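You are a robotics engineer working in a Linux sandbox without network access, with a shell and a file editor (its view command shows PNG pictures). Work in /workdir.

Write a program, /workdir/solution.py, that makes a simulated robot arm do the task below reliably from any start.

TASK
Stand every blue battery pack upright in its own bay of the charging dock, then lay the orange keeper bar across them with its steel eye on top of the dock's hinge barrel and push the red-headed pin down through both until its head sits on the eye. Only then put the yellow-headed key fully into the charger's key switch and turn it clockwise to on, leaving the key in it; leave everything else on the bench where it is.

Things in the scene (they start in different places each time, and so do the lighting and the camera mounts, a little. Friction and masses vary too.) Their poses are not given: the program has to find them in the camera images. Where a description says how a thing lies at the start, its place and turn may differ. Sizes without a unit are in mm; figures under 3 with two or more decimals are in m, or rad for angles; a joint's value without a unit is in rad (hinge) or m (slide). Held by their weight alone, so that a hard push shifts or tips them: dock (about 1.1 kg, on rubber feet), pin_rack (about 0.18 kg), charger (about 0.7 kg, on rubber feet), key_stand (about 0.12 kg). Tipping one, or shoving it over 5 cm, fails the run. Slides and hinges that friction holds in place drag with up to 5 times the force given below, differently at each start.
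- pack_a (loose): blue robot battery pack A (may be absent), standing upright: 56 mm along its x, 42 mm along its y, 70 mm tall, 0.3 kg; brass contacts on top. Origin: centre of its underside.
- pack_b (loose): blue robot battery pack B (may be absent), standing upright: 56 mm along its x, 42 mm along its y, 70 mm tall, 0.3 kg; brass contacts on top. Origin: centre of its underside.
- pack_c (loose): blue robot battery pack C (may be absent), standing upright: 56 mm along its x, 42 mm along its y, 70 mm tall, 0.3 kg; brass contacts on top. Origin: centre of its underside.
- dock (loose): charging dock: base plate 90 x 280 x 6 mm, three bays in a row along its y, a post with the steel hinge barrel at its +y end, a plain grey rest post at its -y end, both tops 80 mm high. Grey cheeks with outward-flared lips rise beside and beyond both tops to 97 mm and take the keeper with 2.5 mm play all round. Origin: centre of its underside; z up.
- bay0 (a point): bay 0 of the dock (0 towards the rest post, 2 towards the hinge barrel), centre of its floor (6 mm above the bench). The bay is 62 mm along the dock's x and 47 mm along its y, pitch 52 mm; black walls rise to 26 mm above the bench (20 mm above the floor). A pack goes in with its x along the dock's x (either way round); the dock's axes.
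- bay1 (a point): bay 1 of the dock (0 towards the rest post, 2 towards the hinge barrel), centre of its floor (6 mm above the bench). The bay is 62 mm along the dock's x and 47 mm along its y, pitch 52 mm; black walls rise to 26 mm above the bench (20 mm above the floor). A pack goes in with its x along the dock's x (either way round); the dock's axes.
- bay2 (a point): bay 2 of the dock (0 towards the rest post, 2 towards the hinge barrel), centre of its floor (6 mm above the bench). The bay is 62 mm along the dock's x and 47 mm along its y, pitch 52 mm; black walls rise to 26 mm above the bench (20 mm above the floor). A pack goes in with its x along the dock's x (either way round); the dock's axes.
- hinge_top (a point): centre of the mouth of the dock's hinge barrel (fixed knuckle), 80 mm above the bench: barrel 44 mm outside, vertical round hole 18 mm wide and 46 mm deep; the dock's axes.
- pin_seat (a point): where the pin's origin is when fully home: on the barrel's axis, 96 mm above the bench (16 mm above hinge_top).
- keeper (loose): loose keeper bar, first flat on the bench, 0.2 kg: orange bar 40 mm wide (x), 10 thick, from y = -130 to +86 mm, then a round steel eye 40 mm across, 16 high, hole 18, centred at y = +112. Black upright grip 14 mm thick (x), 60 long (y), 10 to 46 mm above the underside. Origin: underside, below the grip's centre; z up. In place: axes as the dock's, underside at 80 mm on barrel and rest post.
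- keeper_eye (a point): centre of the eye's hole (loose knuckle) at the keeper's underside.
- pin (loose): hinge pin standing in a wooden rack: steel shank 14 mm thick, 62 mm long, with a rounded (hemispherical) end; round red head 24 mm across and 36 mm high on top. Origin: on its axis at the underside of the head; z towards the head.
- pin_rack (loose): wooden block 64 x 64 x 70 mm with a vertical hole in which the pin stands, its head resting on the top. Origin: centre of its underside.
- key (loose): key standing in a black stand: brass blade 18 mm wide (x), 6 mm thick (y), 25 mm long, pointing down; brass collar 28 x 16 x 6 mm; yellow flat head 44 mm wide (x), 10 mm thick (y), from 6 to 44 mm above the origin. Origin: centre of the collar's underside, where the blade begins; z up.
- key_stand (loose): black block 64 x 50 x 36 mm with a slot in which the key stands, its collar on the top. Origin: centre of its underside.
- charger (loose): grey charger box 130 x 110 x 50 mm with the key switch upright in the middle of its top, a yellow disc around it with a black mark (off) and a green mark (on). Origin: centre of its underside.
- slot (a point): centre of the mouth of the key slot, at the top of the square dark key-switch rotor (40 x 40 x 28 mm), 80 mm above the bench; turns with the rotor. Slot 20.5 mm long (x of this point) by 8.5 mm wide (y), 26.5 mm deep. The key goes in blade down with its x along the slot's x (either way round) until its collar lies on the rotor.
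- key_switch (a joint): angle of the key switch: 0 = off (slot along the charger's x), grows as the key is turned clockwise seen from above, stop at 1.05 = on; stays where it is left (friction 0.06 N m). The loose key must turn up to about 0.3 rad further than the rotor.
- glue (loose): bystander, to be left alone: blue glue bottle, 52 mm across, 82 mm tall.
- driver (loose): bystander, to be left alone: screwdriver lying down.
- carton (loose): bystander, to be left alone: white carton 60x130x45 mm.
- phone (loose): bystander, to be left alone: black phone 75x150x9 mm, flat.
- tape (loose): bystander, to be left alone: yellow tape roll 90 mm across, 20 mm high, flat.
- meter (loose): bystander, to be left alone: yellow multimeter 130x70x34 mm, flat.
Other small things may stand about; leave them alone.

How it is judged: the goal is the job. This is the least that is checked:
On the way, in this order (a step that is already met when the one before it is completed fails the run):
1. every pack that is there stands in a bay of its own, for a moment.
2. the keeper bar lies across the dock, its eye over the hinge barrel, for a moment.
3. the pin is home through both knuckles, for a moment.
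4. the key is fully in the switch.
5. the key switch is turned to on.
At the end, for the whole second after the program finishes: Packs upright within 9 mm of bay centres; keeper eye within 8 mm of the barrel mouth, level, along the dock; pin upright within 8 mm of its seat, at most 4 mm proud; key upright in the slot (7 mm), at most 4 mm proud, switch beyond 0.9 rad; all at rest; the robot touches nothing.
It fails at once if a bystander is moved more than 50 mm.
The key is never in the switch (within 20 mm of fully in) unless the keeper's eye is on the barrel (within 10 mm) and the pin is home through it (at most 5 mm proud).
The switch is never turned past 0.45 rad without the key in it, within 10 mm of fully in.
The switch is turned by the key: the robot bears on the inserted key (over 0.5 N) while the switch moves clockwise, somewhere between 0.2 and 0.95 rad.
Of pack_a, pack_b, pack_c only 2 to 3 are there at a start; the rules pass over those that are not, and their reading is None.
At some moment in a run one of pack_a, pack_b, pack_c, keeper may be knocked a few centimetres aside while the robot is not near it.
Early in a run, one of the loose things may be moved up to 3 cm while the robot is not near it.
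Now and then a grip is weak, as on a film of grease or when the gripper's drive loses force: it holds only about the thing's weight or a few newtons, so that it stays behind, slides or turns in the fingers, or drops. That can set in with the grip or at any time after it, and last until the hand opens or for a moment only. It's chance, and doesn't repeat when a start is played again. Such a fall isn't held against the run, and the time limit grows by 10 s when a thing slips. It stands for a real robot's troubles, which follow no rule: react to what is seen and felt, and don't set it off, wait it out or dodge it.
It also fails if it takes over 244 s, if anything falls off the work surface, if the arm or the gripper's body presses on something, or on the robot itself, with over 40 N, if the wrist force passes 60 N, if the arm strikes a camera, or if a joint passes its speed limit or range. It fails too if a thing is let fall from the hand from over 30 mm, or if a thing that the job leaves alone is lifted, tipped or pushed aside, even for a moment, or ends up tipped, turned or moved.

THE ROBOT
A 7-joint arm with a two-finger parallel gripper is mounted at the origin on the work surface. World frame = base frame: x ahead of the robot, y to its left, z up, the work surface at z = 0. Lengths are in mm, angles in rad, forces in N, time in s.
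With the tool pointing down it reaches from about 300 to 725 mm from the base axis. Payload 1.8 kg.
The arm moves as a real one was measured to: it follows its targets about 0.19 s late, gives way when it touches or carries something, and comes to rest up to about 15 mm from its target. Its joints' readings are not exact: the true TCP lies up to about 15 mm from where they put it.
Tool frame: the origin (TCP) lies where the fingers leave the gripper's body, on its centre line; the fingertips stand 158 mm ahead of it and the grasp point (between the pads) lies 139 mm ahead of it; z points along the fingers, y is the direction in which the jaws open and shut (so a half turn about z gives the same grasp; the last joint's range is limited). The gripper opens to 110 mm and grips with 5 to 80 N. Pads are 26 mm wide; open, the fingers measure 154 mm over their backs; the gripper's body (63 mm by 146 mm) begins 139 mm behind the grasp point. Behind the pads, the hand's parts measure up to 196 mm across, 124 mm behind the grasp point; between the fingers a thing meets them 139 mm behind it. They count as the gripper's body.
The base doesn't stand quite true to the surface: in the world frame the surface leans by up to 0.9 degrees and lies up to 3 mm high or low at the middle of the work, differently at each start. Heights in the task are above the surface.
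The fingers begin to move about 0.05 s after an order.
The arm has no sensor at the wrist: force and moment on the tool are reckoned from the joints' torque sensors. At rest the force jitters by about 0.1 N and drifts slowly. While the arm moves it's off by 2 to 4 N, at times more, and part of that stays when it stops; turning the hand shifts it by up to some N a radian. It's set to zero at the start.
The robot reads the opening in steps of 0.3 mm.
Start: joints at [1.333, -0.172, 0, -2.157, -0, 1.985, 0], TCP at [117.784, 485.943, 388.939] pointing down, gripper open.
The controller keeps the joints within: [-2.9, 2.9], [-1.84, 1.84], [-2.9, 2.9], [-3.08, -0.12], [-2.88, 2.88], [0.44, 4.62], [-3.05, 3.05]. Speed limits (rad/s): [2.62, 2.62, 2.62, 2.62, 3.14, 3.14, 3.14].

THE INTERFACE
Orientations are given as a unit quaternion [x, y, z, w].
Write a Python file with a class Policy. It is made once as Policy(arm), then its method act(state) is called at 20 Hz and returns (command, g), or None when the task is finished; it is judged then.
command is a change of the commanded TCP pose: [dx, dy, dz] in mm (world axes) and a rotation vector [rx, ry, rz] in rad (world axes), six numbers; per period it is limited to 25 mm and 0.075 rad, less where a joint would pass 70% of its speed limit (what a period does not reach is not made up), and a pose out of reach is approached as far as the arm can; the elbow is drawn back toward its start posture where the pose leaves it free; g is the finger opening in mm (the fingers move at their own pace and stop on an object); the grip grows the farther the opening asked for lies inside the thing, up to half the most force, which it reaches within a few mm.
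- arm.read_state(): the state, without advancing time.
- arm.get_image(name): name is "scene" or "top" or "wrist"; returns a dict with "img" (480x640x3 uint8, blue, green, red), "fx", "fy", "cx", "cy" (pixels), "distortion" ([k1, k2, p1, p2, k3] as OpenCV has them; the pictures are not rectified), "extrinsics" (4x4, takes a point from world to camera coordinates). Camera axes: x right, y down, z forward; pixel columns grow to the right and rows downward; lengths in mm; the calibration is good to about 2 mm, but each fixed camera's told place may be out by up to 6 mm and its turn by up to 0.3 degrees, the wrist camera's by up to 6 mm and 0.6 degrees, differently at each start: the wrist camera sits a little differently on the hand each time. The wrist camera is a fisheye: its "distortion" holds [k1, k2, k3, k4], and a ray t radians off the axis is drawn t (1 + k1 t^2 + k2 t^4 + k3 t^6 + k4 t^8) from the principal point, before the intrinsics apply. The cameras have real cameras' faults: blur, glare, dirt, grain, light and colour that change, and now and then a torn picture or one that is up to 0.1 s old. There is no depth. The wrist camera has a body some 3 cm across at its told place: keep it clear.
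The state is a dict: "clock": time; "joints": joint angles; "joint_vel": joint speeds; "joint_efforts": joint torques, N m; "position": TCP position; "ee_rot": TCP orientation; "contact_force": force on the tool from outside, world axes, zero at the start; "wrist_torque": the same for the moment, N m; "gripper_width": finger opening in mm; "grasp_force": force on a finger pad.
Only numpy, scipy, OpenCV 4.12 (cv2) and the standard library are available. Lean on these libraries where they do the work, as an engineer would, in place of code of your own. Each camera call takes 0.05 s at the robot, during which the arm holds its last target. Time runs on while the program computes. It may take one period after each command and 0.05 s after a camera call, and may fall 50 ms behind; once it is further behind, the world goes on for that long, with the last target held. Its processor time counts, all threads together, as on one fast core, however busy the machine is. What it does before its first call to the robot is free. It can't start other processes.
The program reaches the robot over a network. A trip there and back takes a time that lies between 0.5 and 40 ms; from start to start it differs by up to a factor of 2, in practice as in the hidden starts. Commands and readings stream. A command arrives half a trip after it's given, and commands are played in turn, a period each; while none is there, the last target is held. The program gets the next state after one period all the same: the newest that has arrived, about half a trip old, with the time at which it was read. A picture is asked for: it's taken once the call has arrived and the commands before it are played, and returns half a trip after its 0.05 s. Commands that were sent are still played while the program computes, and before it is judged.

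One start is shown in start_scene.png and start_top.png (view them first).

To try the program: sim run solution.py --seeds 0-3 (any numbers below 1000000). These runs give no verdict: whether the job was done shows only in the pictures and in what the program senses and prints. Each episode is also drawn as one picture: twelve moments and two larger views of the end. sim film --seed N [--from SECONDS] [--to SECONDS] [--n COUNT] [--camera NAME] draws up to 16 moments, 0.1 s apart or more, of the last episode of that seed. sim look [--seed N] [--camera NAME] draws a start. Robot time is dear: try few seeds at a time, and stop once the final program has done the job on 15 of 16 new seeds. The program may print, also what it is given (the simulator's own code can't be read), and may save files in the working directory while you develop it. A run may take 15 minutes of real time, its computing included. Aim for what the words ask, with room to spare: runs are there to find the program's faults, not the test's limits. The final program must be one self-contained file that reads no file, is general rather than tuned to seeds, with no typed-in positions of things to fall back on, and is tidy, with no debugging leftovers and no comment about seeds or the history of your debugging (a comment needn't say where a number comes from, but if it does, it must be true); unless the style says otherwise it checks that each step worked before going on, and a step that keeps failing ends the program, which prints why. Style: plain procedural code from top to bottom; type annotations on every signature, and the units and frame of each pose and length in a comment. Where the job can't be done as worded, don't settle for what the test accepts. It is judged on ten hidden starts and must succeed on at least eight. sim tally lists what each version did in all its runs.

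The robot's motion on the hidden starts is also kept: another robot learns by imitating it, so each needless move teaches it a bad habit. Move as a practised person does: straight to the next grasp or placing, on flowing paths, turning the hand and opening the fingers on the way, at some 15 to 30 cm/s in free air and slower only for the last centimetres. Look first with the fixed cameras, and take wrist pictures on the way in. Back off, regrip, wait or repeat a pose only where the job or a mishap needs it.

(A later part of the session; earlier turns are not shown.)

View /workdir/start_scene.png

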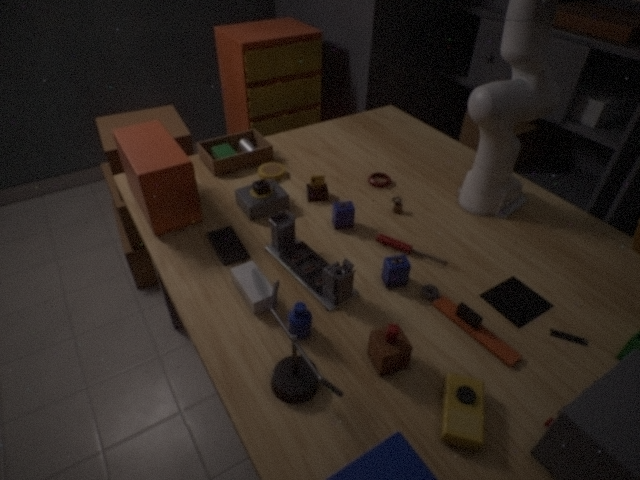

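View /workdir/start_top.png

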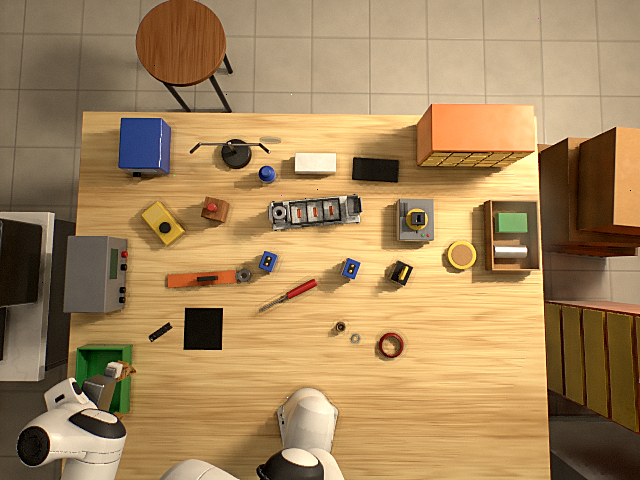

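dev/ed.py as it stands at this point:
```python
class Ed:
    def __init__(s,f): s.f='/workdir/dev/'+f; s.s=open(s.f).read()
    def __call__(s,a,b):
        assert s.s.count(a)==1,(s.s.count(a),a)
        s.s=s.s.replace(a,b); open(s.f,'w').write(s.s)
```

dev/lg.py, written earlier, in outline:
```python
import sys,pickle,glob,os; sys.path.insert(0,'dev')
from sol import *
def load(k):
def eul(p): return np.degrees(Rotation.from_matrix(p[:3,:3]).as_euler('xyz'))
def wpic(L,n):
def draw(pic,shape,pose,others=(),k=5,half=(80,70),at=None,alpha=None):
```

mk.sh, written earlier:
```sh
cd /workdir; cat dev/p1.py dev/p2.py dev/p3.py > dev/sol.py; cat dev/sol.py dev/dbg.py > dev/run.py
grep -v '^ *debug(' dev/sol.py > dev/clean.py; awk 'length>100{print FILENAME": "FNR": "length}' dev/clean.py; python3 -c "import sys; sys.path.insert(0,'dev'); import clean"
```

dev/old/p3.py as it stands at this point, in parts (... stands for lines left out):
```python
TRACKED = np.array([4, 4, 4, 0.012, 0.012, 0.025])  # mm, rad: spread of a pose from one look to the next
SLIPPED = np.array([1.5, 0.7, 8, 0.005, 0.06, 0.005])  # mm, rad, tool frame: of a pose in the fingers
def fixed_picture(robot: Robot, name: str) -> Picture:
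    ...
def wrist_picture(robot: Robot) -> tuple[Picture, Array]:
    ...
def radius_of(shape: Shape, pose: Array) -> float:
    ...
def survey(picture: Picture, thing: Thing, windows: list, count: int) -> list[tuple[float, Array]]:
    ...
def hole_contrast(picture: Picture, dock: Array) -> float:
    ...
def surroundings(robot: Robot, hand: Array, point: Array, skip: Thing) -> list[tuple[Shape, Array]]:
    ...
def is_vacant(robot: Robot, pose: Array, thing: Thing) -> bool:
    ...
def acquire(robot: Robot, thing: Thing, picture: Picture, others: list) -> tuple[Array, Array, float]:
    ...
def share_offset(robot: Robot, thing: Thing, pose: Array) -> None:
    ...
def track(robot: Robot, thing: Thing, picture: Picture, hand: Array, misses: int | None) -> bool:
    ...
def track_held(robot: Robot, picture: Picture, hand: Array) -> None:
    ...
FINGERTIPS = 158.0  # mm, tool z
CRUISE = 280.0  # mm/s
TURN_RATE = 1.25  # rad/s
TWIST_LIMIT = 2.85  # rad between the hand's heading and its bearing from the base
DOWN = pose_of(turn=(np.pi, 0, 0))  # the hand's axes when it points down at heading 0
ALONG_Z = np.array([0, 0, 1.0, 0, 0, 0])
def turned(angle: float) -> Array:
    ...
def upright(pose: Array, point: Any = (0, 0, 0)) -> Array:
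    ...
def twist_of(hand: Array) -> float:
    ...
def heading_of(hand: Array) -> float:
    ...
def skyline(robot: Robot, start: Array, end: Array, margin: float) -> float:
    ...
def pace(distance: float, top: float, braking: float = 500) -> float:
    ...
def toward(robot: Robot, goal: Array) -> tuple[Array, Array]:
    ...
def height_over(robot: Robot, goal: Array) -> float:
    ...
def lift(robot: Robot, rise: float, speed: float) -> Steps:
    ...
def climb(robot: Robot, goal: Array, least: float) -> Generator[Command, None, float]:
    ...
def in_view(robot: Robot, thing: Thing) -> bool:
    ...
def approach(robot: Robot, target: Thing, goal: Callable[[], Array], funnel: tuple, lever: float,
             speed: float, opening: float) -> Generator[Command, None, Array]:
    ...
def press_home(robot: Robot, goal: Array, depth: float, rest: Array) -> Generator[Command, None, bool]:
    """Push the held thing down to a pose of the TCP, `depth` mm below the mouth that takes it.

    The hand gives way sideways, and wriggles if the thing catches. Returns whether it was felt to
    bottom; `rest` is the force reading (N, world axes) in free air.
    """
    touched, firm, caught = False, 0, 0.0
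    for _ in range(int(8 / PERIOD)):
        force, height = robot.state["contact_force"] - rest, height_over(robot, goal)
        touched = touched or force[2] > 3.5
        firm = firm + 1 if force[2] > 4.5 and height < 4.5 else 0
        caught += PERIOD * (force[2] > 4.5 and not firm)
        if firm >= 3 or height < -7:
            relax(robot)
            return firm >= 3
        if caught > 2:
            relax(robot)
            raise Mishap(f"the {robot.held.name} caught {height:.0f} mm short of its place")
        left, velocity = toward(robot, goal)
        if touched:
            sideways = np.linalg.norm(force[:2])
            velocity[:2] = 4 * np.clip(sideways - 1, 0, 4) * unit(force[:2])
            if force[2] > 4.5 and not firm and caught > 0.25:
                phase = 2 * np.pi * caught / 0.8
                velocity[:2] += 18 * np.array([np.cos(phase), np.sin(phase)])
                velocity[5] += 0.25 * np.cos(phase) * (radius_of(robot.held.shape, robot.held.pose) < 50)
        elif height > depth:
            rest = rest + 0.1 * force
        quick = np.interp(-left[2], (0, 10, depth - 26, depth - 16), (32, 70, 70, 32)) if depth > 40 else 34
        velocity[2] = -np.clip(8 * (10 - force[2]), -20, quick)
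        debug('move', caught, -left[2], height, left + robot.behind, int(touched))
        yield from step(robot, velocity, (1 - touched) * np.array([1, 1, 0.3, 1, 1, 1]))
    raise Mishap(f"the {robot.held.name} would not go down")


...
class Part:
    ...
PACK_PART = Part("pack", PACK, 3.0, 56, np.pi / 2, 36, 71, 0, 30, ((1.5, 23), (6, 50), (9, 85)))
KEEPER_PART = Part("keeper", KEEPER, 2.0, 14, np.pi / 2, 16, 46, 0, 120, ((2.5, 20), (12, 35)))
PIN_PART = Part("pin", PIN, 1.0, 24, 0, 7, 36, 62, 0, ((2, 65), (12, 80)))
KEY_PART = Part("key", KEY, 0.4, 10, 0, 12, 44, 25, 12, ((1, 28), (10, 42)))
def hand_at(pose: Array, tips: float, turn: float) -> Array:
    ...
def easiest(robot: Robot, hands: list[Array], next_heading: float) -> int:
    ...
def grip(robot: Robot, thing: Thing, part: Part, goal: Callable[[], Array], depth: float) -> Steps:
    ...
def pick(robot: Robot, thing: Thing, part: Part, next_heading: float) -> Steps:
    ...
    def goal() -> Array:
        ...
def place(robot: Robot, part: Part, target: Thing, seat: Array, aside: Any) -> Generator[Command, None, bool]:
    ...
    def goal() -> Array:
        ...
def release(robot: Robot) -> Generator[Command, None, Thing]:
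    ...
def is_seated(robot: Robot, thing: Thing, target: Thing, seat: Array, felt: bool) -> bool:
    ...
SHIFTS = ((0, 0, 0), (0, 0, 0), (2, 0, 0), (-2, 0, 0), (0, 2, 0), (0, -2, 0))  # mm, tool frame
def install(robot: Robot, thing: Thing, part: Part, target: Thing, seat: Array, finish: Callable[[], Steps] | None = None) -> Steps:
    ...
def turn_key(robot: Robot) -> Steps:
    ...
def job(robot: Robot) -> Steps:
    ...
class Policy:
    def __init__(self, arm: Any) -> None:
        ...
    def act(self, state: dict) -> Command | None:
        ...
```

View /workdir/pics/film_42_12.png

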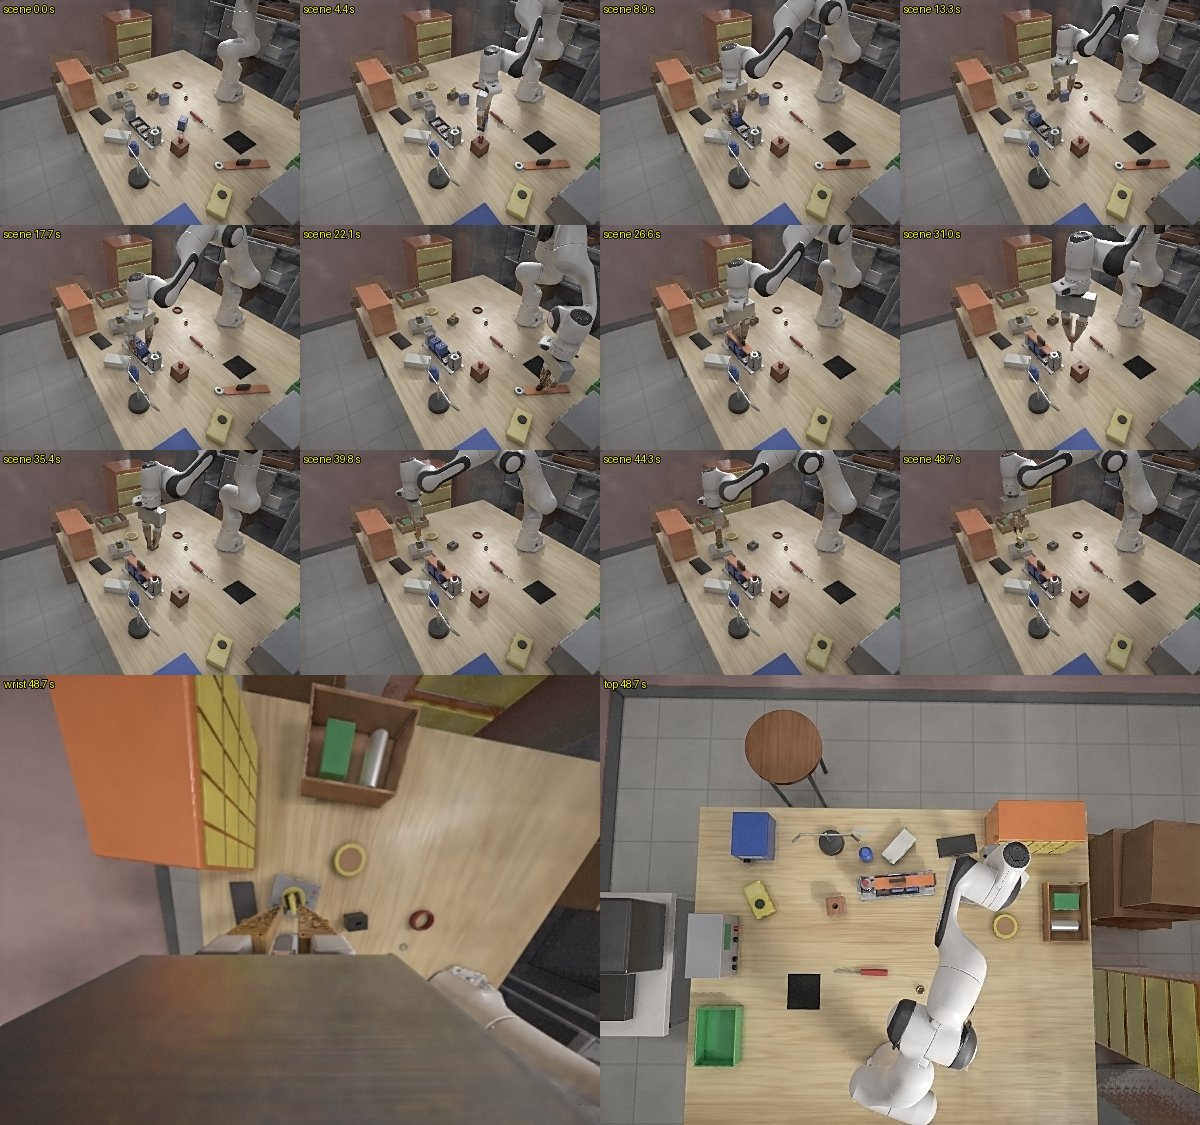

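```bash
cd /workdir && python3 - <<'E'
import sys; sys.path.insert(0,'dev'); from ed import Ed
r=Ed('p3.py')
a=r.s.index("    touched, firm, caught = False"); b=r.s.index("        debug('move', caught")
r(r.s[a:b],'''    touched, firm, caught_at, caught = False, 0, np.inf, 0.0
    is_small = robot.held.shape in SMALL
    for _ in range(int(8 / PERIOD)):
        force, height = robot.state["contact_force"] - rest, height_over(robot, goal)
        touched, is_low = touched or force[2] > 3.5, height < 4.5
        firm = firm + 1 if force[2] > 4.5 and is_low else 0
        if is_low or height < caught_at - 2.5:
            caught_at, caught = height if force[2] > 3.5 and not is_low else np.inf, 0.0
        caught += PERIOD * np.isfinite(caught_at)
        if firm >= 3 or height < -10 or caught > 1.6:
            relax(robot)
            if height > depth / 2:
                raise Mishap(f"the {robot.held.name} caught {height:.0f} mm short of its place")
            return firm >= 3 and robot.state["grasp_force"] > FIRM
        left, velocity = toward(robot, goal)
        if caught > 0.15:  # a widening spiral
            phase = 2 * np.pi * caught / 0.7
            velocity[:2] = min(90 * (caught - 0.15), 60) * np.array([np.cos(phase), np.sin(phase)])
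            velocity[5] += 0.4 * np.cos(2 * phase) * is_small
        elif touched:
            velocity[:2] = 4 * np.clip(np.linalg.norm(force[:2]) - 1, 0, 4) * unit(force[:2])
        elif height > depth:
            rest = rest + 0.1 * force
        # Slow at the mouths and at the bottom, quicker between them in a deep hole.
        speed = np.interp(-left[2], (0, 10, 36, 46), (32, 70, 70, 32)) if depth > 40 else 34
        push = 4.5 if caught and height > depth / 2 else 10
        velocity[2] = -np.clip(8 * (push - force[2]), -20, speed)
''')
r("    rest = yield from approach(robot, target, goal, funnel, width / 2 + 10, 65, width + spare)","    lever = width / 2 + 20 + 120 * np.linalg.norm(goal()[:2, 2])  # a leaning hand swings wider\n    rest = yield from approach(robot, target, goal, funnel, lever, 65, width + spare)")
E
cat > dev/keytest.py <<'E'

def install(robot, home, part, target, seat, vacated):
    if part is not KEY_PART: return home
    yield from pick(robot, home, part, target.pose @ seat); yield from draw_out(robot, part)
    for a in np.arange(6) * np.pi / 3 + .01:
        aside = 2.2 * np.array([np.cos(a), np.sin(a), 0]); n = len(LOG['ev'])
        try: r = yield from place(robot, part, target, seat, aside)
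        except Mishap as m: r = m
        print('TEST', aside, r, 'wriggled %.2f' % max(e[3][0] for e in LOG['ev'][-45:] if e[2] == 'move' and e[3][4] < 2))
        yield from lift(robot, 35)
    raise Failure('test')
E
sh dev/mk.sh; cat dev/run.py dev/keytest.py > dev/runk.py; sim run dev/runk.py --seeds 11-12 | grep -v ' found '
```

```text
seed 11: ran (26.43 s, 0.84 s of it while the program computed)
  peaks (forces smoothed over 0.04 s; joint_speed as a share of its limit): {'wrist_N': 8.56, 'joint_speed': 0.33}
  printed:
    0.0 note fingers 0.6
    2.7 note MOVED key [22.6 -4.2  0.1  0.9 -0.7 -0.7] 0.44
    4.8 grip key [  0.2  -0.  167.5] 7.9 40
    9.8 placed ('key', array([ -0. ,   0. , 167.5])) True 0.43
    TEST [2.2 0.  0. ] True wriggled 29.13
    12.2 placed ('key', array([ -0. ,   0. , 167.5])) True 0.55
    TEST [1.1 1.9 0. ] True wriggled 2.58
    14.7 placed ('key', array([ -0. ,   0. , 167.5])) True 0.89
    TEST [-1.1  1.9  0. ] True wriggled 2.99
    18.2 placed ('key', array([ -0. ,   0. , 167.5])) True 0.9
    TEST [-2.2 -0.   0. ] True wriggled 1.15
    TEST [-1.1 -1.9  0. ] the key caught 26 mm short of its place wriggled 1.55
    TEST [ 1.1 -1.9  0. ] the key caught 26 mm short of its place wriggled 1.55
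    Stopped: test.
    /workdir/data/run_23424.pkl
seed 12: ran (26.98 s, 0.66 s of it while the program computed)
  peaks (forces smoothed over 0.04 s; joint_speed as a share of its limit): {'wrist_N': 7.87, 'joint_speed': 0.42}
  printed:
    0.0 note fingers 0.62
    3.4 note MOVED key [ 10.9 -27.5  -2.7  -0.2  -0.2  -0.7] 0.48
    6.6 grip key [  0.8   0.2 166.6] 8.2 41
    TEST [2.2 0.  0. ] the key caught 19 mm short of its place wriggled 1.55
    14.3 placed ('key', array([  0.7,   0. , 166.7])) True -0.93
    TEST [1.1 1.9 0. ] True wriggled 0.15
    16.8 placed ('key', array([  0.7,   0. , 166.7])) True -0.79
    TEST [-1.1  1.9  0. ] True wriggled 2.22
    19.3 placed ('key', array([  0.7,   0. , 166.7])) True -0.76
    TEST [-2.2 -0.   0. ] True wriggled 2.65
    TEST [-1.1 -1.9  0. ] the key caught 20 mm short of its place wriggled 1.55
    25.3 placed ('key', array([  0.7,   0. , 166.7])) True -0.83
    TEST [ 1.1 -1.9  0. ] True wriggled 1.24
    Stopped: test.
    /workdir/data/run_87803.pkl
seed 11 drawn, picture: /workdir/pics/film_44_11.png
seed 12 drawn, picture: /workdir/pics/film_44_12.png
2 run
```

```bash
cd /workdir && export OMP_NUM_THREADS=1; cat > dev/t15.py <<'E'
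from lg import *
L=pickle.load(open('data/run_%s.pkl'%sys.argv[1],'rb')); S={s['state']['clock']:s for s in L['steps']}; T=sorted(S); last=0
for t,n,k,a in L['ev']:
    if k=='move' and a[4]<2 and 0<a[0]<1.7 and a[2]<30 and a[1]<25 and t>7:
        if t-last>.3: print()
        last=t
        if round(a[0]*20)%2==0:
            s=S[T[T.index(t)+1]]; h=tcp_pose(s['state']); print('%.2f c %.2f h %.1f'%(t,a[0],a[2]),'tip',apply(h,(0,0,190))[:2],'path-h',((s['path']-h)@TIP)[:3,3],'cmd',((s['commanded']-h)@TIP)[:3,3],'yaw %.1f'%np.degrees(yaw_of(h)),'F',s['state']['contact_force'])
E
python3 dev/t15.py 23424;python3 dev/t15.py 87803
```

```text

14.00 c 0.10 h 20.6 tip [ 629.  -323.7] path-h [-0.6  0.2 -8.7] cmd [ 0.9 -3.6 -9. ] yaw -5.5 F [-1.8  1.4  1.1]

16.38 c 0.10 h 21.7 tip [ 627.6 -325.6] path-h [-0.5  0.3 -6.1] cmd [ 0.8 -3.8 -6.6] yaw -5.5 F [-1.9  1.7  6. ]
16.48 c 0.20 h 21.7 tip [ 627.8 -325.7] path-h [-0.7  0.6 -6.2] cmd [ 1.1 -1.7 -6.3] yaw -5.5 F [-1.9  1.7  5.8]
16.58 c 0.30 h 21.7 tip [ 627.8 -325.7] path-h [-1.6  1.3 -6.3] cmd [-2.6  0.  -3.4] yaw -5.5 F [-1.9  1.9  5.8]
16.68 c 0.40 h 21.8 tip [ 627.9 -325.8] path-h [-3.7  0.9 -6.6] cmd [-6.9 -0.8 -2.1] yaw -6.1 F [-2.2  1.6  5.3]
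16.78 c 0.50 h 21.8 tip [ 628.  -325.8] path-h [-4.9 -1.7 -7. ] cmd [-5.2 -4.5 -3.3] yaw -6.3 F [-1.8  1.6  5.1]
16.88 c 0.60 h 21.8 tip [ 627.7 -325.9] path-h [-2.9 -5.  -8.1] cmd [ 0.7 -8.1 -6. ] yaw -5.8 F [-1.   2.2  4.6]
16.98 c 0.70 h 21.8 tip [ 627.3 -326.5] path-h [ 2.  -5.3 -9.2] cmd [ 2.3 -8.8 -6.8] yaw -5.7 F [-0.2  3.2  4.7]
17.08 c 0.80 h 21.9 tip [ 627.4 -326.7] path-h [  6.1  -1.7 -10.4] cmd [ 6.6 -4.8 -7.9] yaw -5.8 F [-1.3  3.2  4.7]
17.18 c 0.90 h 21.8 tip [ 627.9 -326.5] path-h [  5.6   4.1 -11. ] cmd [ 4.3  3.4 -7.1] yaw -5.4 F [-2.8  2.   5.2]
17.28 c 1.00 h 21.7 tip [ 629.4 -326.4] path-h [ -0.5   7.6 -11.2] cmd [-3.   7.2 -6.7] yaw -5.1 F [-3.   0.6  5.5]
17.38 c 1.10 h 21.4 tip [ 630.4 -325.5] path-h [ -7.2   5.3 -13.2] cmd [-10.3   3.8  -8.7] yaw -5.7 F [-2.1  0.2  0.4]

19.72 c 0.10 h 25.9 tip [ 628.2 -328.2] path-h [-0.3  0.8 -5.8] cmd [ 1.3 -3.4 -6.4] yaw -5.3 F [-1.8  1.6  4.5]
19.82 c 0.20 h 25.9 tip [ 628.6 -328.4] path-h [-0.6  1.2 -6.3] cmd [ 1.7 -1.  -6.6] yaw -5.3 F [-2.1  1.7  5.1]
19.92 c 0.30 h 25.8 tip [ 628.7 -328.4] path-h [-1.6  1.9 -6.4] cmd [-2.1  0.9 -3.7] yaw -5.3 F [-2.1  1.7  5.7]
20.02 c 0.40 h 25.8 tip [ 628.8 -328.5] path-h [-3.7  1.5 -6.1] cmd [-6.9 -0.5 -1.6] yaw -6.0 F [-2.2  1.2  5.9]
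20.12 c 0.50 h 25.9 tip [ 628.9 -328.5] path-h [-4.9 -1.1 -6.2] cmd [-5.2 -4.  -2.5] yaw -6.2 F [-1.8  1.2  5. ]
20.22 c 0.60 h 25.9 tip [ 628.5 -328.6] path-h [-2.8 -4.4 -7.5] cmd [ 0.5 -7.4 -5.3] yaw -5.6 F [-0.7  2.2  3.9]
20.32 c 0.70 h 25.9 tip [ 628.2 -329.2] path-h [ 2.  -4.8 -9.2] cmd [ 2.4 -8.3 -6.7] yaw -5.5 F [-0.6  2.5  3.6]
20.42 c 0.80 h 25.9 tip [ 627.8 -330.8] path-h [  6.6   0.3 -11. ] cmd [ 7.8 -3.3 -8.7] yaw -5.7 F [-1.4  2.6  3.5]
20.52 c 0.90 h 25.9 tip [ 628.4 -332. ] path-h [  6.    7.4 -11.5] cmd [ 5.3  6.2 -7.7] yaw -5.3 F [-2.6  2.1  5.7]
20.62 c 1.00 h 25.8 tip [ 630.5 -332.1] path-h [ -0.6  11.1 -11. ] cmd [-3.  10.7 -6.5] yaw -5.1 F [-3.5  0.7  6.8]
20.72 c 1.10 h 25.8 tip [ 631.9 -330.5] path-h [ -7.7   8.2 -10.5] cmd [-10.8   6.5  -6. ] yaw -5.6 F [-3.6 -0.3  6.9]
20.82 c 1.20 h 25.7 tip [ 633.1 -328.5] path-h [-11.4   0.9  -9.6] cmd [-13.   -1.1  -5.8] yaw -5.8 F [-2.8 -0.2  6.7]
20.92 c 1.30 h 25.8 tip [ 632.5 -328.2] path-h [-8.2 -4.8 -9.7] cmd [-6.6 -6.2 -7.3] yaw -5.4 F [-1.5  0.7  5.2]
21.02 c 1.40 h 25.8 tip [ 631. -329.] path-h [-0.9 -5.3 -9.7] cmd [-0.  -7.9 -7.3] yaw -5.3 F [-1.3  2.6  6.4]
21.12 c 1.50 h 26.0 tip [ 629.4 -331.3] path-h [  5.2   0.7 -10.3] cmd [ 5.8 -2.5 -7.9] yaw -5.5 F [-1.5  3.5  4.9]

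23.22 c 0.10 h 25.9 tip [ 630.  -328.5] path-h [-0.   0.4 -8. ] cmd [ 1.   0.5 -6.1] yaw -5.4 F [-1.8  0.5  6.4]
23.32 c 0.20 h 25.9 tip [ 630.1 -328.6] path-h [-0.2  0.6 -7.7] cmd [ 0.9  2.7 -5.2] yaw -5.4 F [-2.1  0.8  6.2]
23.42 c 0.30 h 25.9 tip [ 630.1 -328.6] path-h [-1.1  1.3 -7.5] cmd [-2.1  4.1 -2. ] yaw -5.5 F [-1.9  0.7  6.2]
23.52 c 0.40 h 25.9 tip [ 630.2 -328.6] path-h [-3.1  0.8 -7.5] cmd [-5.6  1.1 -1.9] yaw -6.3 F [-2.   0.8  5.8]
23.62 c 0.50 h 26.0 tip [ 630.2 -328.6] path-h [-4.2 -1.8 -8.2] cmd [-3.9 -3.2 -3.5] yaw -6.4 F [-1.6  0.8  5. ]
23.72 c 0.60 h 26.0 tip [ 630.  -328.7] path-h [-2.3 -5.1 -9.1] cmd [ 1.6 -6.5 -6. ] yaw -5.8 F [-1.5  1.3  4.7]
23.82 c 0.70 h 26.0 tip [ 629.7 -329.1] path-h [  2.4  -5.6 -10.2] cmd [ 3.2 -7.4 -6.7] yaw -5.7 F [-0.8  1.5  4.6]
23.92 c 0.80 h 26.0 tip [ 629.6 -330.5] path-h [  6.8  -0.7 -11.9] cmd [ 8.1 -2.8 -8.4] yaw -5.8 F [-1.3  1.9  4. ]
24.02 c 0.90 h 26.0 tip [ 630.2 -331.8] path-h [  6.2   6.4 -12.7] cmd [ 5.6  6.8 -7.8] yaw -5.5 F [-2.8  1.8  5.2]
24.12 c 1.00 h 25.9 tip [ 632.3 -331.8] path-h [ -0.5  10.1 -12.5] cmd [-2.6 11.2 -7. ] yaw -5.2 F [-3.   0.4  6.7]
24.22 c 1.10 h 25.9 tip [ 633.7 -330.2] path-h [ -7.6   7.1 -12.2] cmd [-10.4   6.8  -6.7] yaw -5.7 F [-3.  -0.2  6.8]
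24.32 c 1.20 h 25.8 tip [ 635.1 -328.2] path-h [-11.4  -0.1 -11.1] cmd [-12.8  -0.8  -6.3] yaw -5.9 F [-2.6 -0.   7. ]
24.42 c 1.30 h 25.8 tip [ 634.6 -327.8] path-h [ -8.2  -5.8 -10.9] cmd [-6.5 -5.9 -7.4] yaw -5.5 F [-1.4  0.7  5.9]
24.52 c 1.40 h 25.9 tip [ 633.1 -328.7] path-h [ -1.   -6.3 -11. ] cmd [ 0.  -7.7 -7.6] yaw -5.5 F [-0.4  2.2  6.4]
24.62 c 1.50 h 26.1 tip [ 631.6 -331. ] path-h [  5.   -0.4 -11.9] cmd [ 5.8 -2.3 -8.5] yaw -5.7 F [-1.8  2.2  4.8]

9.99 c 0.10 h 19.4 tip [ 649.7 -300.5] path-h [-0.3  0.2 -7.2] cmd [-1.6 -1.7 -3.7] yaw -9.6 F [-2.1  2.   7.4]
10.09 c 0.20 h 19.5 tip [ 650.5 -300.9] path-h [-1.1  0.8 -6.9] cmd [-3.6 -0.2 -2.6] yaw -9.6 F [-2.   2.2  6.8]
10.19 c 0.30 h 19.6 tip [ 650.5 -300.9] path-h [-2.1  1.4 -7.6] cmd [-5.4  0.6 -1.5] yaw -9.8 F [-1.8  2.4  5.3]
10.29 c 0.40 h 19.7 tip [ 650.6 -300.8] path-h [-4.   0.8 -8.9] cmd [-7.5 -0.2 -2.9] yaw -10.5 F [-1.3  2.1  4.6]
10.39 c 0.50 h 19.7 tip [ 650.5 -300.7] path-h [ -5.1  -1.8 -10.2] cmd [-6.1 -4.  -5.2] yaw -10.6 F [-1.   2.1  4.8]
10.49 c 0.60 h 19.6 tip [ 650.4 -300.9] path-h [ -3.3  -5.1 -11.4] cmd [-0.2 -8.1 -8. ] yaw -10.0 F [-0.8  2.2  5. ]
10.59 c 0.70 h 19.4 tip [ 650.2 -301.2] path-h [  1.4  -5.7 -11.9] cmd [ 1.4 -8.6 -7.8] yaw -9.9 F [-0.2  3.1  5.9]
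10.69 c 0.80 h 19.5 tip [ 650.1 -302.2] path-h [  5.8  -1.2 -12.7] cmd [ 5.9 -3.8 -8.6] yaw -10.1 F [-1.3  3.6  5.5]
10.79 c 0.90 h 19.5 tip [ 650.4 -302.1] path-h [  5.5   4.6 -13.2] cmd [ 3.5  3.9 -7.8] yaw -9.7 F [-2.4  2.2  6. ]
10.89 c 1.00 h 19.5 tip [ 650.9 -302. ] path-h [  0.3   8.1 -12.3] cmd [-2.8  7.9 -6.3] yaw -9.3 F [-4.5  1.1  7.9]
10.99 c 1.10 h 19.5 tip [ 650.8 -301.7] path-h [ -5.4   6.4 -11.1] cmd [-8.7  5.5 -5.1] yaw -9.8 F [-4.2  0.3  7.7]
11.09 c 1.20 h 19.5 tip [ 650.6 -301.3] path-h [ -7.7   0.6 -11.2] cmd [-8.8 -1.3 -6.1] yaw -10.1 F [-2.7 -0.3  6.1]
11.19 c 1.30 h 19.5 tip [ 650.3 -301.3] path-h [ -4.7  -4.6 -12.4] cmd [-3.  -5.9 -8.6] yaw -9.8 F [-1.  -0.3  4.7]
11.29 c 1.40 h 19.4 tip [ 649.6 -302.1] path-h [  1.7  -5.2 -13.8] cmd [ 1.8 -8.2 -9.9] yaw -9.7 F [-0.6  2.1  4.9]
11.39 c 1.50 h 19.4 tip [ 649.5 -302.3] path-h [  6.3  -1.2 -14.7] cmd [  6.6  -3.9 -10.8] yaw -9.8 F [-1.1  2.6  5.4]

13.58 c 0.10 h 19.3 tip [ 648.1 -298.8] path-h [ 0.2  0.3 -8.1] cmd [ 1.6 -3.1 -7.1] yaw -9.7 F [-2.6  2.8  1.9]

21.02 c 0.10 h 20.3 tip [ 646.1 -302.1] path-h [-0.6  0.4 -6.8] cmd [-0.  -3.2 -6.6] yaw -9.7 F [-2.   3.3  4.8]
21.12 c 0.20 h 20.3 tip [ 646.3 -302.1] path-h [-0.9  0.7 -7. ] cmd [ 0.3 -1.  -6.5] yaw -9.7 F [-2.2  3.3  4.8]
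21.22 c 0.30 h 20.3 tip [ 646.3 -302.1] path-h [-1.8  1.3 -7. ] cmd [-3.5  0.6 -3.5] yaw -9.7 F [-2.   3.4  4.9]
21.32 c 0.40 h 20.3 tip [ 646.4 -302.1] path-h [-3.8  0.9 -6.8] cmd [-7.  -1.  -2.5] yaw -10.3 F [-1.6  3.7  5.2]
21.42 c 0.50 h 20.3 tip [ 646.4 -302.1] path-h [-5.  -1.8 -7. ] cmd [-5.6 -4.3 -3.4] yaw -10.4 F [-1.2  3.1  4.2]
21.52 c 0.60 h 20.3 tip [ 646.2 -302.2] path-h [-3.1 -5.1 -7.9] cmd [-0.1 -7.5 -5.8] yaw -9.8 F [-0.4  3.3  3.6]
21.62 c 0.70 h 20.3 tip [ 646.  -302.5] path-h [ 1.6 -5.7 -9. ] cmd [ 2.1 -9.  -6.8] yaw -9.7 F [0.3 4.6 3.8]
21.72 c 0.80 h 20.3 tip [ 646.1 -302.6] path-h [ 5.8 -2.1 -9.9] cmd [ 6.3 -5.1 -7.7] yaw -9.7 F [-0.7  4.8  3.9]
21.82 c 0.90 h 20.3 tip [ 646.6 -302.5] path-h [  5.3   3.7 -10.3] cmd [ 3.8  3.1 -6.6] yaw -9.4 F [-2.2  3.7  4.3]
21.92 c 1.00 h 20.2 tip [ 648.2 -302.5] path-h [ -1.    7.3 -10.1] cmd [-3.4  7.  -5.8] yaw -9.1 F [-1.1  2.5  5.6]
22.02 c 1.10 h 20.2 tip [ 649.2 -301.6] path-h [ -7.6   5.1 -10.5] cmd [-10.6   3.5  -6.3] yaw -9.7 F [-2.   1.9  4. ]
22.12 c 1.20 h 20.1 tip [ 650.1 -300.9] path-h [-10.9  -1.   -9.6] cmd [-12.1  -3.   -6.1] yaw -9.9 F [-1.   1.9  5.1]
22.22 c 1.30 h 20.0 tip [ 649.7 -301. ] path-h [-7.9 -6.2 -9.8] cmd [-6.2 -7.3 -7.6] yaw -9.6 F [0.3 2.9 4.3]
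22.32 c 1.40 h 19.9 tip [ 648.2 -302.1] path-h [ -0.7  -6.4 -10.9] cmd [ 0.2 -8.8 -8.7] yaw -9.5 F [0.3 6.  3.4]
22.42 c 1.50 h 19.8 tip [ 647.9 -302.3] path-h [  4.1  -2.5 -11.9] cmd [ 4.7 -5.5 -9.7] yaw -9.6 F [0.9 6.5 3.4]
```

```bash
cd /workdir && python3 - <<'E'
import sys; sys.path.insert(0,'dev'); from ed import Ed
r=Ed('p3.py')
a=r.s.index("        if caught > 0.15:"); b=r.s.index("        elif touched:")
r(r.s[a:b],'''        if caught > 0.1:  # criss-cross; friction lets the thing follow by about a third
            sweep = 8 * np.sin(2 * np.pi * (caught - 0.1) / np.array([1.7, 0.7]))
            velocity[:2] = 12 * (left[:2] + (goal @ robot.held.pose)[:2, :2] @ sweep)
''')
r("    is_small = robot.held.shape in SMALL\n","")
r("caught > 1.6:","caught > 2:")
E
sed -i "s/print('TEST', aside, r, .*/print('TEST', aside, r)/" dev/keytest.py; sed -i 's/a\[0\]<1.7/a[0]<2.1/' dev/t15.py
sh dev/mk.sh; cat dev/run.py dev/keytest.py > dev/runk.py; sim run dev/runk.py --seeds 11-12 | grep -e TEST -e peaks; export OMP_NUM_THREADS=1; python3 dev/t15.py 23424;python3 dev/t15.py 87803
```

```text
  peaks (forces smoothed over 0.04 s; joint_speed as a share of its limit): {'wrist_N': 10.43, 'joint_speed': 0.33}
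    TEST [2.2 0.  0. ] True
    TEST [1.1 1.9 0. ] True
    TEST [-1.1  1.9  0. ] True
    TEST [-2.2 -0.   0. ] True
    TEST [-1.1 -1.9  0. ] True
    TEST [ 1.1 -1.9  0. ] the key caught 21 mm short of its place
  peaks (forces smoothed over 0.04 s; joint_speed as a share of its limit): {'wrist_N': 9.32, 'joint_speed': 0.4}
    TEST [2.2 0.  0. ] the key caught 17 mm short of its place
    TEST [1.1 1.9 0. ] True
    TEST [-1.1  1.9  0. ] True
    TEST [-2.2 -0.   0. ] True
    TEST [-1.1 -1.9  0. ] True
    TEST [ 1.1 -1.9  0. ] the key caught 17 mm short of its place

13.90 c 0.10 h 21.0 tip [ 628.8 -323.6] path-h [-0.4  0.1 -8.6] cmd [ 1.1 -3.7 -8.9] yaw -5.5 F [-1.7  1.6  0.7]

16.33 c 0.10 h 21.5 tip [ 627.6 -325.6] path-h [-0.5  0.3 -6.2] cmd [ 0.2 -3.4 -6.1] yaw -5.4 F [-1.5  1.4  6.4]
16.43 c 0.20 h 21.5 tip [ 627.7 -325.6] path-h [ 1.8  4.5 -5.9] cmd [ 3.4  1.4 -5.3] yaw -5.4 F [-1.7  1.8  6.6]
16.53 c 0.30 h 21.5 tip [ 627.7 -325.5] path-h [ 4.5  7.  -5.6] cmd [ 6.1  4.2 -3.3] yaw -5.4 F [-1.8  1.2  6.3]
16.63 c 0.40 h 21.6 tip [ 628.  -325.1] path-h [ 6.   3.9 -6.1] cmd [ 6.7  1.2 -3.7] yaw -5.4 F [-1.5  0.2  4.6]
16.73 c 0.50 h 21.3 tip [ 629.5 -322.9] path-h [ 5.  -4.5 -8.7] cmd [ 5.7 -7.2 -6.2] yaw -5.4 F [-1.6  0.2  0.8]
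16.83 c 0.60 h 19.2 tip [ 630.9 -322.8] path-h [  3.2  -9.6 -10. ] cmd [  7.2 -13.5  -8.1] yaw -5.2 F [-1.9  1.5  0.8]

19.02 c 0.10 h 25.7 tip [ 628.2 -327.3] path-h [-0.5  0.2 -3.1] cmd [ 0.1 -4.3 -3.8] yaw -5.3 F [-2.7  2.5  5.4]
19.12 c 0.20 h 25.9 tip [ 628.8 -327.7] path-h [ 1.6  4.6 -3.8] cmd [ 4.7 -0.4 -4.4] yaw -5.3 F [-2.6  2.4  4.6]
19.22 c 0.30 h 25.9 tip [ 628.9 -327.7] path-h [ 4.3  7.2 -4.3] cmd [ 9.2  1.7 -3.3] yaw -5.3 F [-2.6  2.6  4.8]
19.32 c 0.40 h 25.9 tip [ 629.2 -327.1] path-h [ 5.7  3.9 -5.2] cmd [ 6.   0.5 -3.3] yaw -5.3 F [-2.5  1.   3.8]
19.42 c 0.50 h 24.9 tip [ 630.2 -324.8] path-h [ 5.3 -4.6 -7.6] cmd [ 5.5 -8.1 -5.7] yaw -5.3 F [-2.2  1.7  1.2]

21.70 c 0.10 h 25.8 tip [ 630.4 -327.8] path-h [-0.5  0.4 -3.8] cmd [ 0.  -5.  -4.8] yaw -5.3 F [-3.1  2.1  5. ]
21.80 c 0.20 h 25.9 tip [ 631.  -328.1] path-h [ 1.6  4.8 -5. ] cmd [ 4.1 -0.3 -5.8] yaw -5.3 F [-3.5  2.2  4.6]
21.90 c 0.30 h 25.8 tip [ 631.1 -328.1] path-h [ 4.4  7.4 -5.6] cmd [ 8.9  1.7 -4.7] yaw -5.3 F [-3.7  2.4  5.1]
22.00 c 0.40 h 25.8 tip [ 631.4 -327.7] path-h [ 5.8  4.2 -6.4] cmd [ 5.9  0.5 -4.5] yaw -5.4 F [-3.5  1.   4.5]
22.10 c 0.50 h 25.2 tip [ 632.3 -325.6] path-h [ 5.4 -4.1 -8.6] cmd [ 5.5 -7.8 -6.8] yaw -5.4 F [-2.3  0.7  1.1]
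22.30 c 0.10 h 21.8 tip [ 635.  -325.1] path-h [ 2.  -8.1 -9.1] cmd [  2.6 -11.6  -7.6] yaw -5.2 F [-3.3  3.5  4. ]
22.40 c 0.20 h 21.6 tip [ 634.7 -327.4] path-h [-0.  -0.2 -7.5] cmd [-3.1 -1.8 -3.6] yaw -5.3 F [-2.7  4.2  7.5]
22.50 c 0.30 h 21.8 tip [ 634.7 -327.6] path-h [ 0.8  7.2 -6.4] cmd [-2.3  5.6 -2.5] yaw -5.3 F [-2.5  5.2  6.5]
22.60 c 0.40 h 21.8 tip [ 634.7 -327. ] path-h [ 2.4  6.6 -6.7] cmd [ 2.   3.5 -3.8] yaw -5.3 F [-2.2  2.1  5.3]
22.70 c 0.50 h 21.9 tip [ 634.7 -326.3] path-h [ 3.3 -1.3 -7.9] cmd [ 3.6 -4.8 -6. ] yaw -5.4 F [-2.   1.   4.4]
22.80 c 0.60 h 21.8 tip [ 635.  -325.5] path-h [ 2.4 -8.9 -9.2] cmd [  2.9 -12.   -7.3] yaw -5.3 F [-2.4  1.4  4.5]
22.90 c 0.70 h 21.7 tip [ 634.5 -326.3] path-h [ 1.8 -8.6 -9.8] cmd [  1.8 -11.3  -7.4] yaw -5.3 F [-1.4  3.6  5.2]
23.00 c 0.80 h 21.7 tip [ 634.6 -327.4] path-h [ 0.3 -2.5 -9.2] cmd [-2.5 -3.5 -5.3] yaw -5.2 F [-2.7  3.8  7.2]
23.10 c 0.90 h 21.8 tip [ 634.5 -327.9] path-h [-1.7  4.4 -8.3] cmd [-4.6  3.1 -4.4] yaw -5.3 F [-2.   5.6  7.3]
23.20 c 1.00 h 21.8 tip [ 634.5 -327.3] path-h [-4.2  7.  -7.6] cmd [-7.2  5.6 -3.6] yaw -5.3 F [-1.5  2.8  6.7]
23.30 c 1.10 h 21.8 tip [ 634.6 -326.7] path-h [-7.2  4.1 -7.9] cmd [-10.4   2.4  -4. ] yaw -5.3 F [-1.6  0.7  5.4]
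23.40 c 1.20 h 21.8 tip [ 634.2 -326.4] path-h [-9.7 -2.  -9. ] cmd [-11.5  -4.1  -5.9] yaw -5.3 F [-0.4  0.8  4.5]
23.50 c 1.30 h 21.8 tip [ 633.9 -326.6] path-h [-11.3  -6.8 -10.1] cmd [-9.9 -9.7 -8.6] yaw -5.4 F [0.5 2.  4.7]
23.60 c 1.40 h 21.8 tip [ 633.1 -327.6] path-h [-11.1  -6.  -10.3] cmd [-12.1  -7.5  -8.1] yaw -5.3 F [1.4 6.  5.8]
23.70 c 1.50 h 21.7 tip [ 633.1 -327.7] path-h [-10.2  -1.2 -10.1] cmd [-12.7  -1.6  -6.1] yaw -5.2 F [1.6 6.2 6.3]
23.80 c 1.60 h 21.8 tip [ 633.1 -327.6] path-h [ -8.1   4.8 -10. ] cmd [-11.    3.7  -5.9] yaw -5.3 F [1.7 5.2 5.6]
23.90 c 1.70 h 21.8 tip [ 633.1 -327.1] path-h [ -5.5   7.  -10.6] cmd [-4.9  3.5 -7.9] yaw -5.3 F [0.9 2.7 5. ]
24.00 c 1.80 h 21.7 tip [ 632.9 -326.2] path-h [ -2.9   3.4 -11.3] cmd [-1.6 -0.6 -9.5] yaw -5.3 F [-0.3  0.5  5. ]
24.10 c 1.90 h 21.2 tip [ 633.  -325.3] path-h [ -0.7  -3.9 -12.2] cmd [ -0.4  -7.5 -10.2] yaw -5.4 F [-1.1  0.3  6.1]

8.39 c 0.10 h 17.3 tip [ 649.7 -300.9] path-h [-1.   0.6 -7.5] cmd [-0.9 -2.  -5.4] yaw -9.6 F [-2.6  1.6  7.1]
8.49 c 0.20 h 17.2 tip [ 649.7 -300.9] path-h [ 2.   4.5 -6. ] cmd [ 3.1  1.5 -3.8] yaw -9.6 F [-2.7  1.9  7.7]
8.59 c 0.30 h 17.3 tip [ 649.8 -300.8] path-h [ 5.1  6.8 -5.7] cmd [ 6.5  3.5 -2.8] yaw -9.6 F [-2.7  1.4  6.8]
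8.69 c 0.40 h 17.6 tip [ 649.9 -300.4] path-h [ 6.4  3.6 -7.1] cmd [ 7.8  0.  -4.2] yaw -9.6 F [-2.8  0.3  3.7]
8.79 c 0.50 h 17.6 tip [ 650.4 -298.5] path-h [ 6.  -4.6 -9.2] cmd [ 7.2 -8.3 -6.3] yaw -9.5 F [-4.   0.1  3.8]
8.89 c 0.60 h 17.6 tip [ 650.6 -298.2] path-h [  5.   -9.9 -10.4] cmd [  6.2 -13.7  -7.5] yaw -9.3 F [-4.5  1.3  4.9]
8.99 c 0.70 h 17.6 tip [ 650.7 -298.7] path-h [  3.8  -9.4 -10.7] cmd [  3.4 -12.   -7.3] yaw -9.4 F [-4.5  3.6  6. ]
9.09 c 0.80 h 17.5 tip [ 650.6 -300.4] path-h [ 2.9 -2.6 -9.7] cmd [ 1.1 -3.7 -4.8] yaw -9.4 F [-4.   4.6  7.8]
9.19 c 0.90 h 17.4 tip [ 649.8 -302. ] path-h [ 2.2  5.6 -8.3] cmd [ 0.4  4.9 -3.4] yaw -9.6 F [-3.   3.2  7.8]
9.29 c 1.00 h 17.5 tip [ 650.1 -302. ] path-h [-0.4  9.  -7.4] cmd [-2.1  8.3 -2.5] yaw -9.6 F [-3.4  1.9  7.3]
9.39 c 1.10 h 17.6 tip [ 650.1 -301.8] path-h [-3.5  6.5 -7.3] cmd [-5.5  5.1 -2.5] yaw -9.6 F [-2.8  0.1  5.9]
9.49 c 1.20 h 17.6 tip [ 650.1 -300.6] path-h [-6.8 -0.3 -7.8] cmd [-8.9 -2.1 -2.9] yaw -9.6 F [-1.7 -0.4  5.4]
9.59 c 1.30 h 17.5 tip [ 650.  -299.9] path-h [-9.1 -5.7 -8.7] cmd [-11.2  -7.5  -3.8] yaw -9.6 F [-0.8  0.1  4.8]
9.69 c 1.40 h 17.3 tip [ 649.2 -300.8] path-h [-8.8 -5.  -9.2] cmd [-11.   -6.7  -4.3] yaw -9.5 F [-0.3  2.1  5.4]
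9.79 c 1.50 h 17.0 tip [ 648.1 -302.2] path-h [-6.4  1.  -9.5] cmd [-8.3 -0.1 -4.6] yaw -9.5 F [0.9 4.5 5.6]
9.89 c 1.60 h 17.0 tip [ 648.3 -301.5] path-h [-4.1  6.3 -9.9] cmd [-5.8  5.6 -5. ] yaw -9.5 F [0.4 2.8 5.8]
9.99 c 1.70 h 16.9 tip [ 648.5 -300.8] path-h [ -1.5   8.1 -10. ] cmd [ 0.5  5.4 -6.5] yaw -9.5 F [-0.7  0.5  5.8]
10.09 c 1.80 h 16.9 tip [ 648.6 -300.4] path-h [  0.6   4.7 -10.4] cmd [ 2.1  1.5 -7.6] yaw -9.6 F [-0.8 -0.5  5.8]
10.19 c 1.90 h 17.0 tip [ 649.1 -299.5] path-h [  1.9  -2.7 -10.9] cmd [ 3.3 -6.2 -8.1] yaw -9.6 F [-1.5  0.2  5.1]

20.07 c 0.10 h 17.5 tip [ 646.1 -301.5] path-h [-0.8  0.1 -6.6] cmd [-0.7 -3.2 -5.7] yaw -9.7 F [-1.8  3.4  5.8]
20.18 c 0.20 h 17.4 tip [ 646.3 -301.5] path-h [ 2.   4.  -6.2] cmd [ 4.2  0.6 -5. ] yaw -9.7 F [-2.   3.7  6. ]
20.27 c 0.30 h 17.4 tip [ 646.4 -301.4] path-h [ 5.   6.2 -5.8] cmd [ 5.9  3.8 -3.5] yaw -9.6 F [-1.8  3.1  5.7]
20.38 c 0.40 h 17.6 tip [ 646.8 -301. ] path-h [ 6.1  2.9 -6.8] cmd [ 6.9  0.2 -4.4] yaw -9.5 F [-1.8  2.1  3.5]
20.48 c 0.50 h 16.2 tip [ 647.5 -298.4] path-h [ 5.4 -5.8 -8.7] cmd [ 7.1 -8.9 -6.6] yaw -9.4 F [-1.5  2.9  0.5]

22.80 c 0.10 h 21.5 tip [ 647.8 -302.5] path-h [-0.4  0.5 -5.7] cmd [ 2.  -1.5 -6.3] yaw -9.6 F [-1.9  1.9  4.4]
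22.90 c 0.20 h 21.6 tip [ 648.2 -302.7] path-h [ 1.9  4.7 -6. ] cmd [ 5.7  1.3 -5.2] yaw -9.6 F [-2.3  1.8  4.2]
23.00 c 0.30 h 21.6 tip [ 648.4 -302.8] path-h [ 4.8  7.2 -6.1] cmd [ 6.4  4.2 -3.9] yaw -9.6 F [-2.4  1.8  4.3]
23.10 c 0.40 h 21.6 tip [ 648.7 -302.2] path-h [ 6.   3.7 -6.9] cmd [ 6.7  0.8 -4.6] yaw -9.7 F [-2.3  0.3  2.7]
23.20 c 0.50 h 20.0 tip [ 649.9 -299.7] path-h [ 4.9 -4.9 -8.8] cmd [ 6.6 -8.3 -6.5] yaw -9.7 F [-1.7  0.6 -0.4]
23.35 c 0.10 h 18.1 tip [ 650.8 -298.7] path-h [ 3.  -7.5 -9.4] cmd [  4.6 -10.9  -7.9] yaw -9.6 F [-3.3  1.7  1.4]
23.45 c 0.20 h 17.7 tip [ 650.6 -301. ] path-h [ 1.1 -0.3 -7.7] cmd [-1.7 -1.6 -3.4] yaw -9.6 F [-3.9  3.7  5.6]
23.55 c 0.30 h 17.7 tip [ 649.9 -302.6] path-h [ 3.4  7.1 -7.4] cmd [ 0.6  6.2 -3. ] yaw -9.6 F [-2.4  3.9  4.6]
23.65 c 0.40 h 17.8 tip [ 650.1 -301.8] path-h [ 4.8  5.1 -7.4] cmd [ 4.6  2.7 -4.4] yaw -9.6 F [-2.8  0.9  4.1]
23.75 c 0.50 h 17.8 tip [ 650.2 -301. ] path-h [ 4.6 -3.1 -8.1] cmd [ 5.3 -6.  -5.7] yaw -9.7 F [-1.8  0.4  3.3]
23.85 c 0.60 h 17.8 tip [ 650.3 -300.4] path-h [ 3.6 -9.1 -9.3] cmd [  4.7 -11.6  -7. ] yaw -9.6 F [-2.3  1.   2.8]
23.95 c 0.70 h 17.8 tip [ 650.1 -301.6] path-h [  2.9  -8.1 -10.5] cmd [  3.1 -10.2  -8.2] yaw -9.6 F [-1.4  3.8  3. ]
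24.05 c 0.80 h 17.8 tip [ 649.9 -303.6] path-h [  1.9  -1.  -10.3] cmd [-0.6 -1.7 -5.9] yaw -9.6 F [-1.6  6.7  5.2]
24.15 c 0.90 h 17.7 tip [ 650.1 -303.1] path-h [ 0.3  5.  -9.5] cmd [-2.4  4.  -5.1] yaw -9.6 F [-2.5  6.   5.9]
24.25 c 1.00 h 17.7 tip [ 649.9 -302.2] path-h [-1.9  7.5 -9.2] cmd [-4.5  6.5 -4.8] yaw -9.5 F [-1.9  2.9  4.7]
24.35 c 1.10 h 17.7 tip [ 650.  -301.7] path-h [-5.   5.  -9.2] cmd [-7.9  3.6 -4.8] yaw -9.6 F [-1.4  0.6  4.1]
24.45 c 1.20 h 17.6 tip [ 649.9 -301.1] path-h [-8.2 -1.3 -9.7] cmd [-10.9  -2.4  -5.2] yaw -9.7 F [-0.1  0.4  3.6]
24.55 c 1.30 h 17.5 tip [ 649.6 -301.1] path-h [-10.2  -6.1 -10.1] cmd [-12.7  -6.6  -5.6] yaw -9.7 F [0.9 1.5 3.6]
24.65 c 1.40 h 17.2 tip [ 648.6 -301.9] path-h [-9.8 -5.4 -9.8] cmd [-12.2  -5.8  -5.4] yaw -9.6 F [2.3 4.9 4.8]
24.75 c 1.50 h 17.1 tip [ 648.1 -302.1] path-h [-8.  -0.6 -9.4] cmd [-10.5  -0.9  -4.9] yaw -9.5 F [3.1 5.6 4.8]
24.85 c 1.60 h 17.1 tip [ 647.8 -302. ] path-h [-5.2  5.2 -9.1] cmd [-8.1  4.2 -4.4] yaw -9.6 F [3.  5.1 4.7]
24.95 c 1.70 h 17.0 tip [ 648.  -300.9] path-h [-2.7  6.6 -9.1] cmd [-1.9  4.1 -5.8] yaw -9.5 F [1.9 2.4 4.2]
25.05 c 1.80 h 17.0 tip [ 648.1 -300. ] path-h [-0.5  2.8 -9.4] cmd [ 0.3  0.  -7.1] yaw -9.6 F [0.3 0.7 4. ]
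25.15 c 1.90 h 17.1 tip [ 648.4 -299.3] path-h [ 1.  -4.4 -9.9] cmd [ 1.9 -7.3 -7.5] yaw -9.7 F [0.  0.7 3.7]
```

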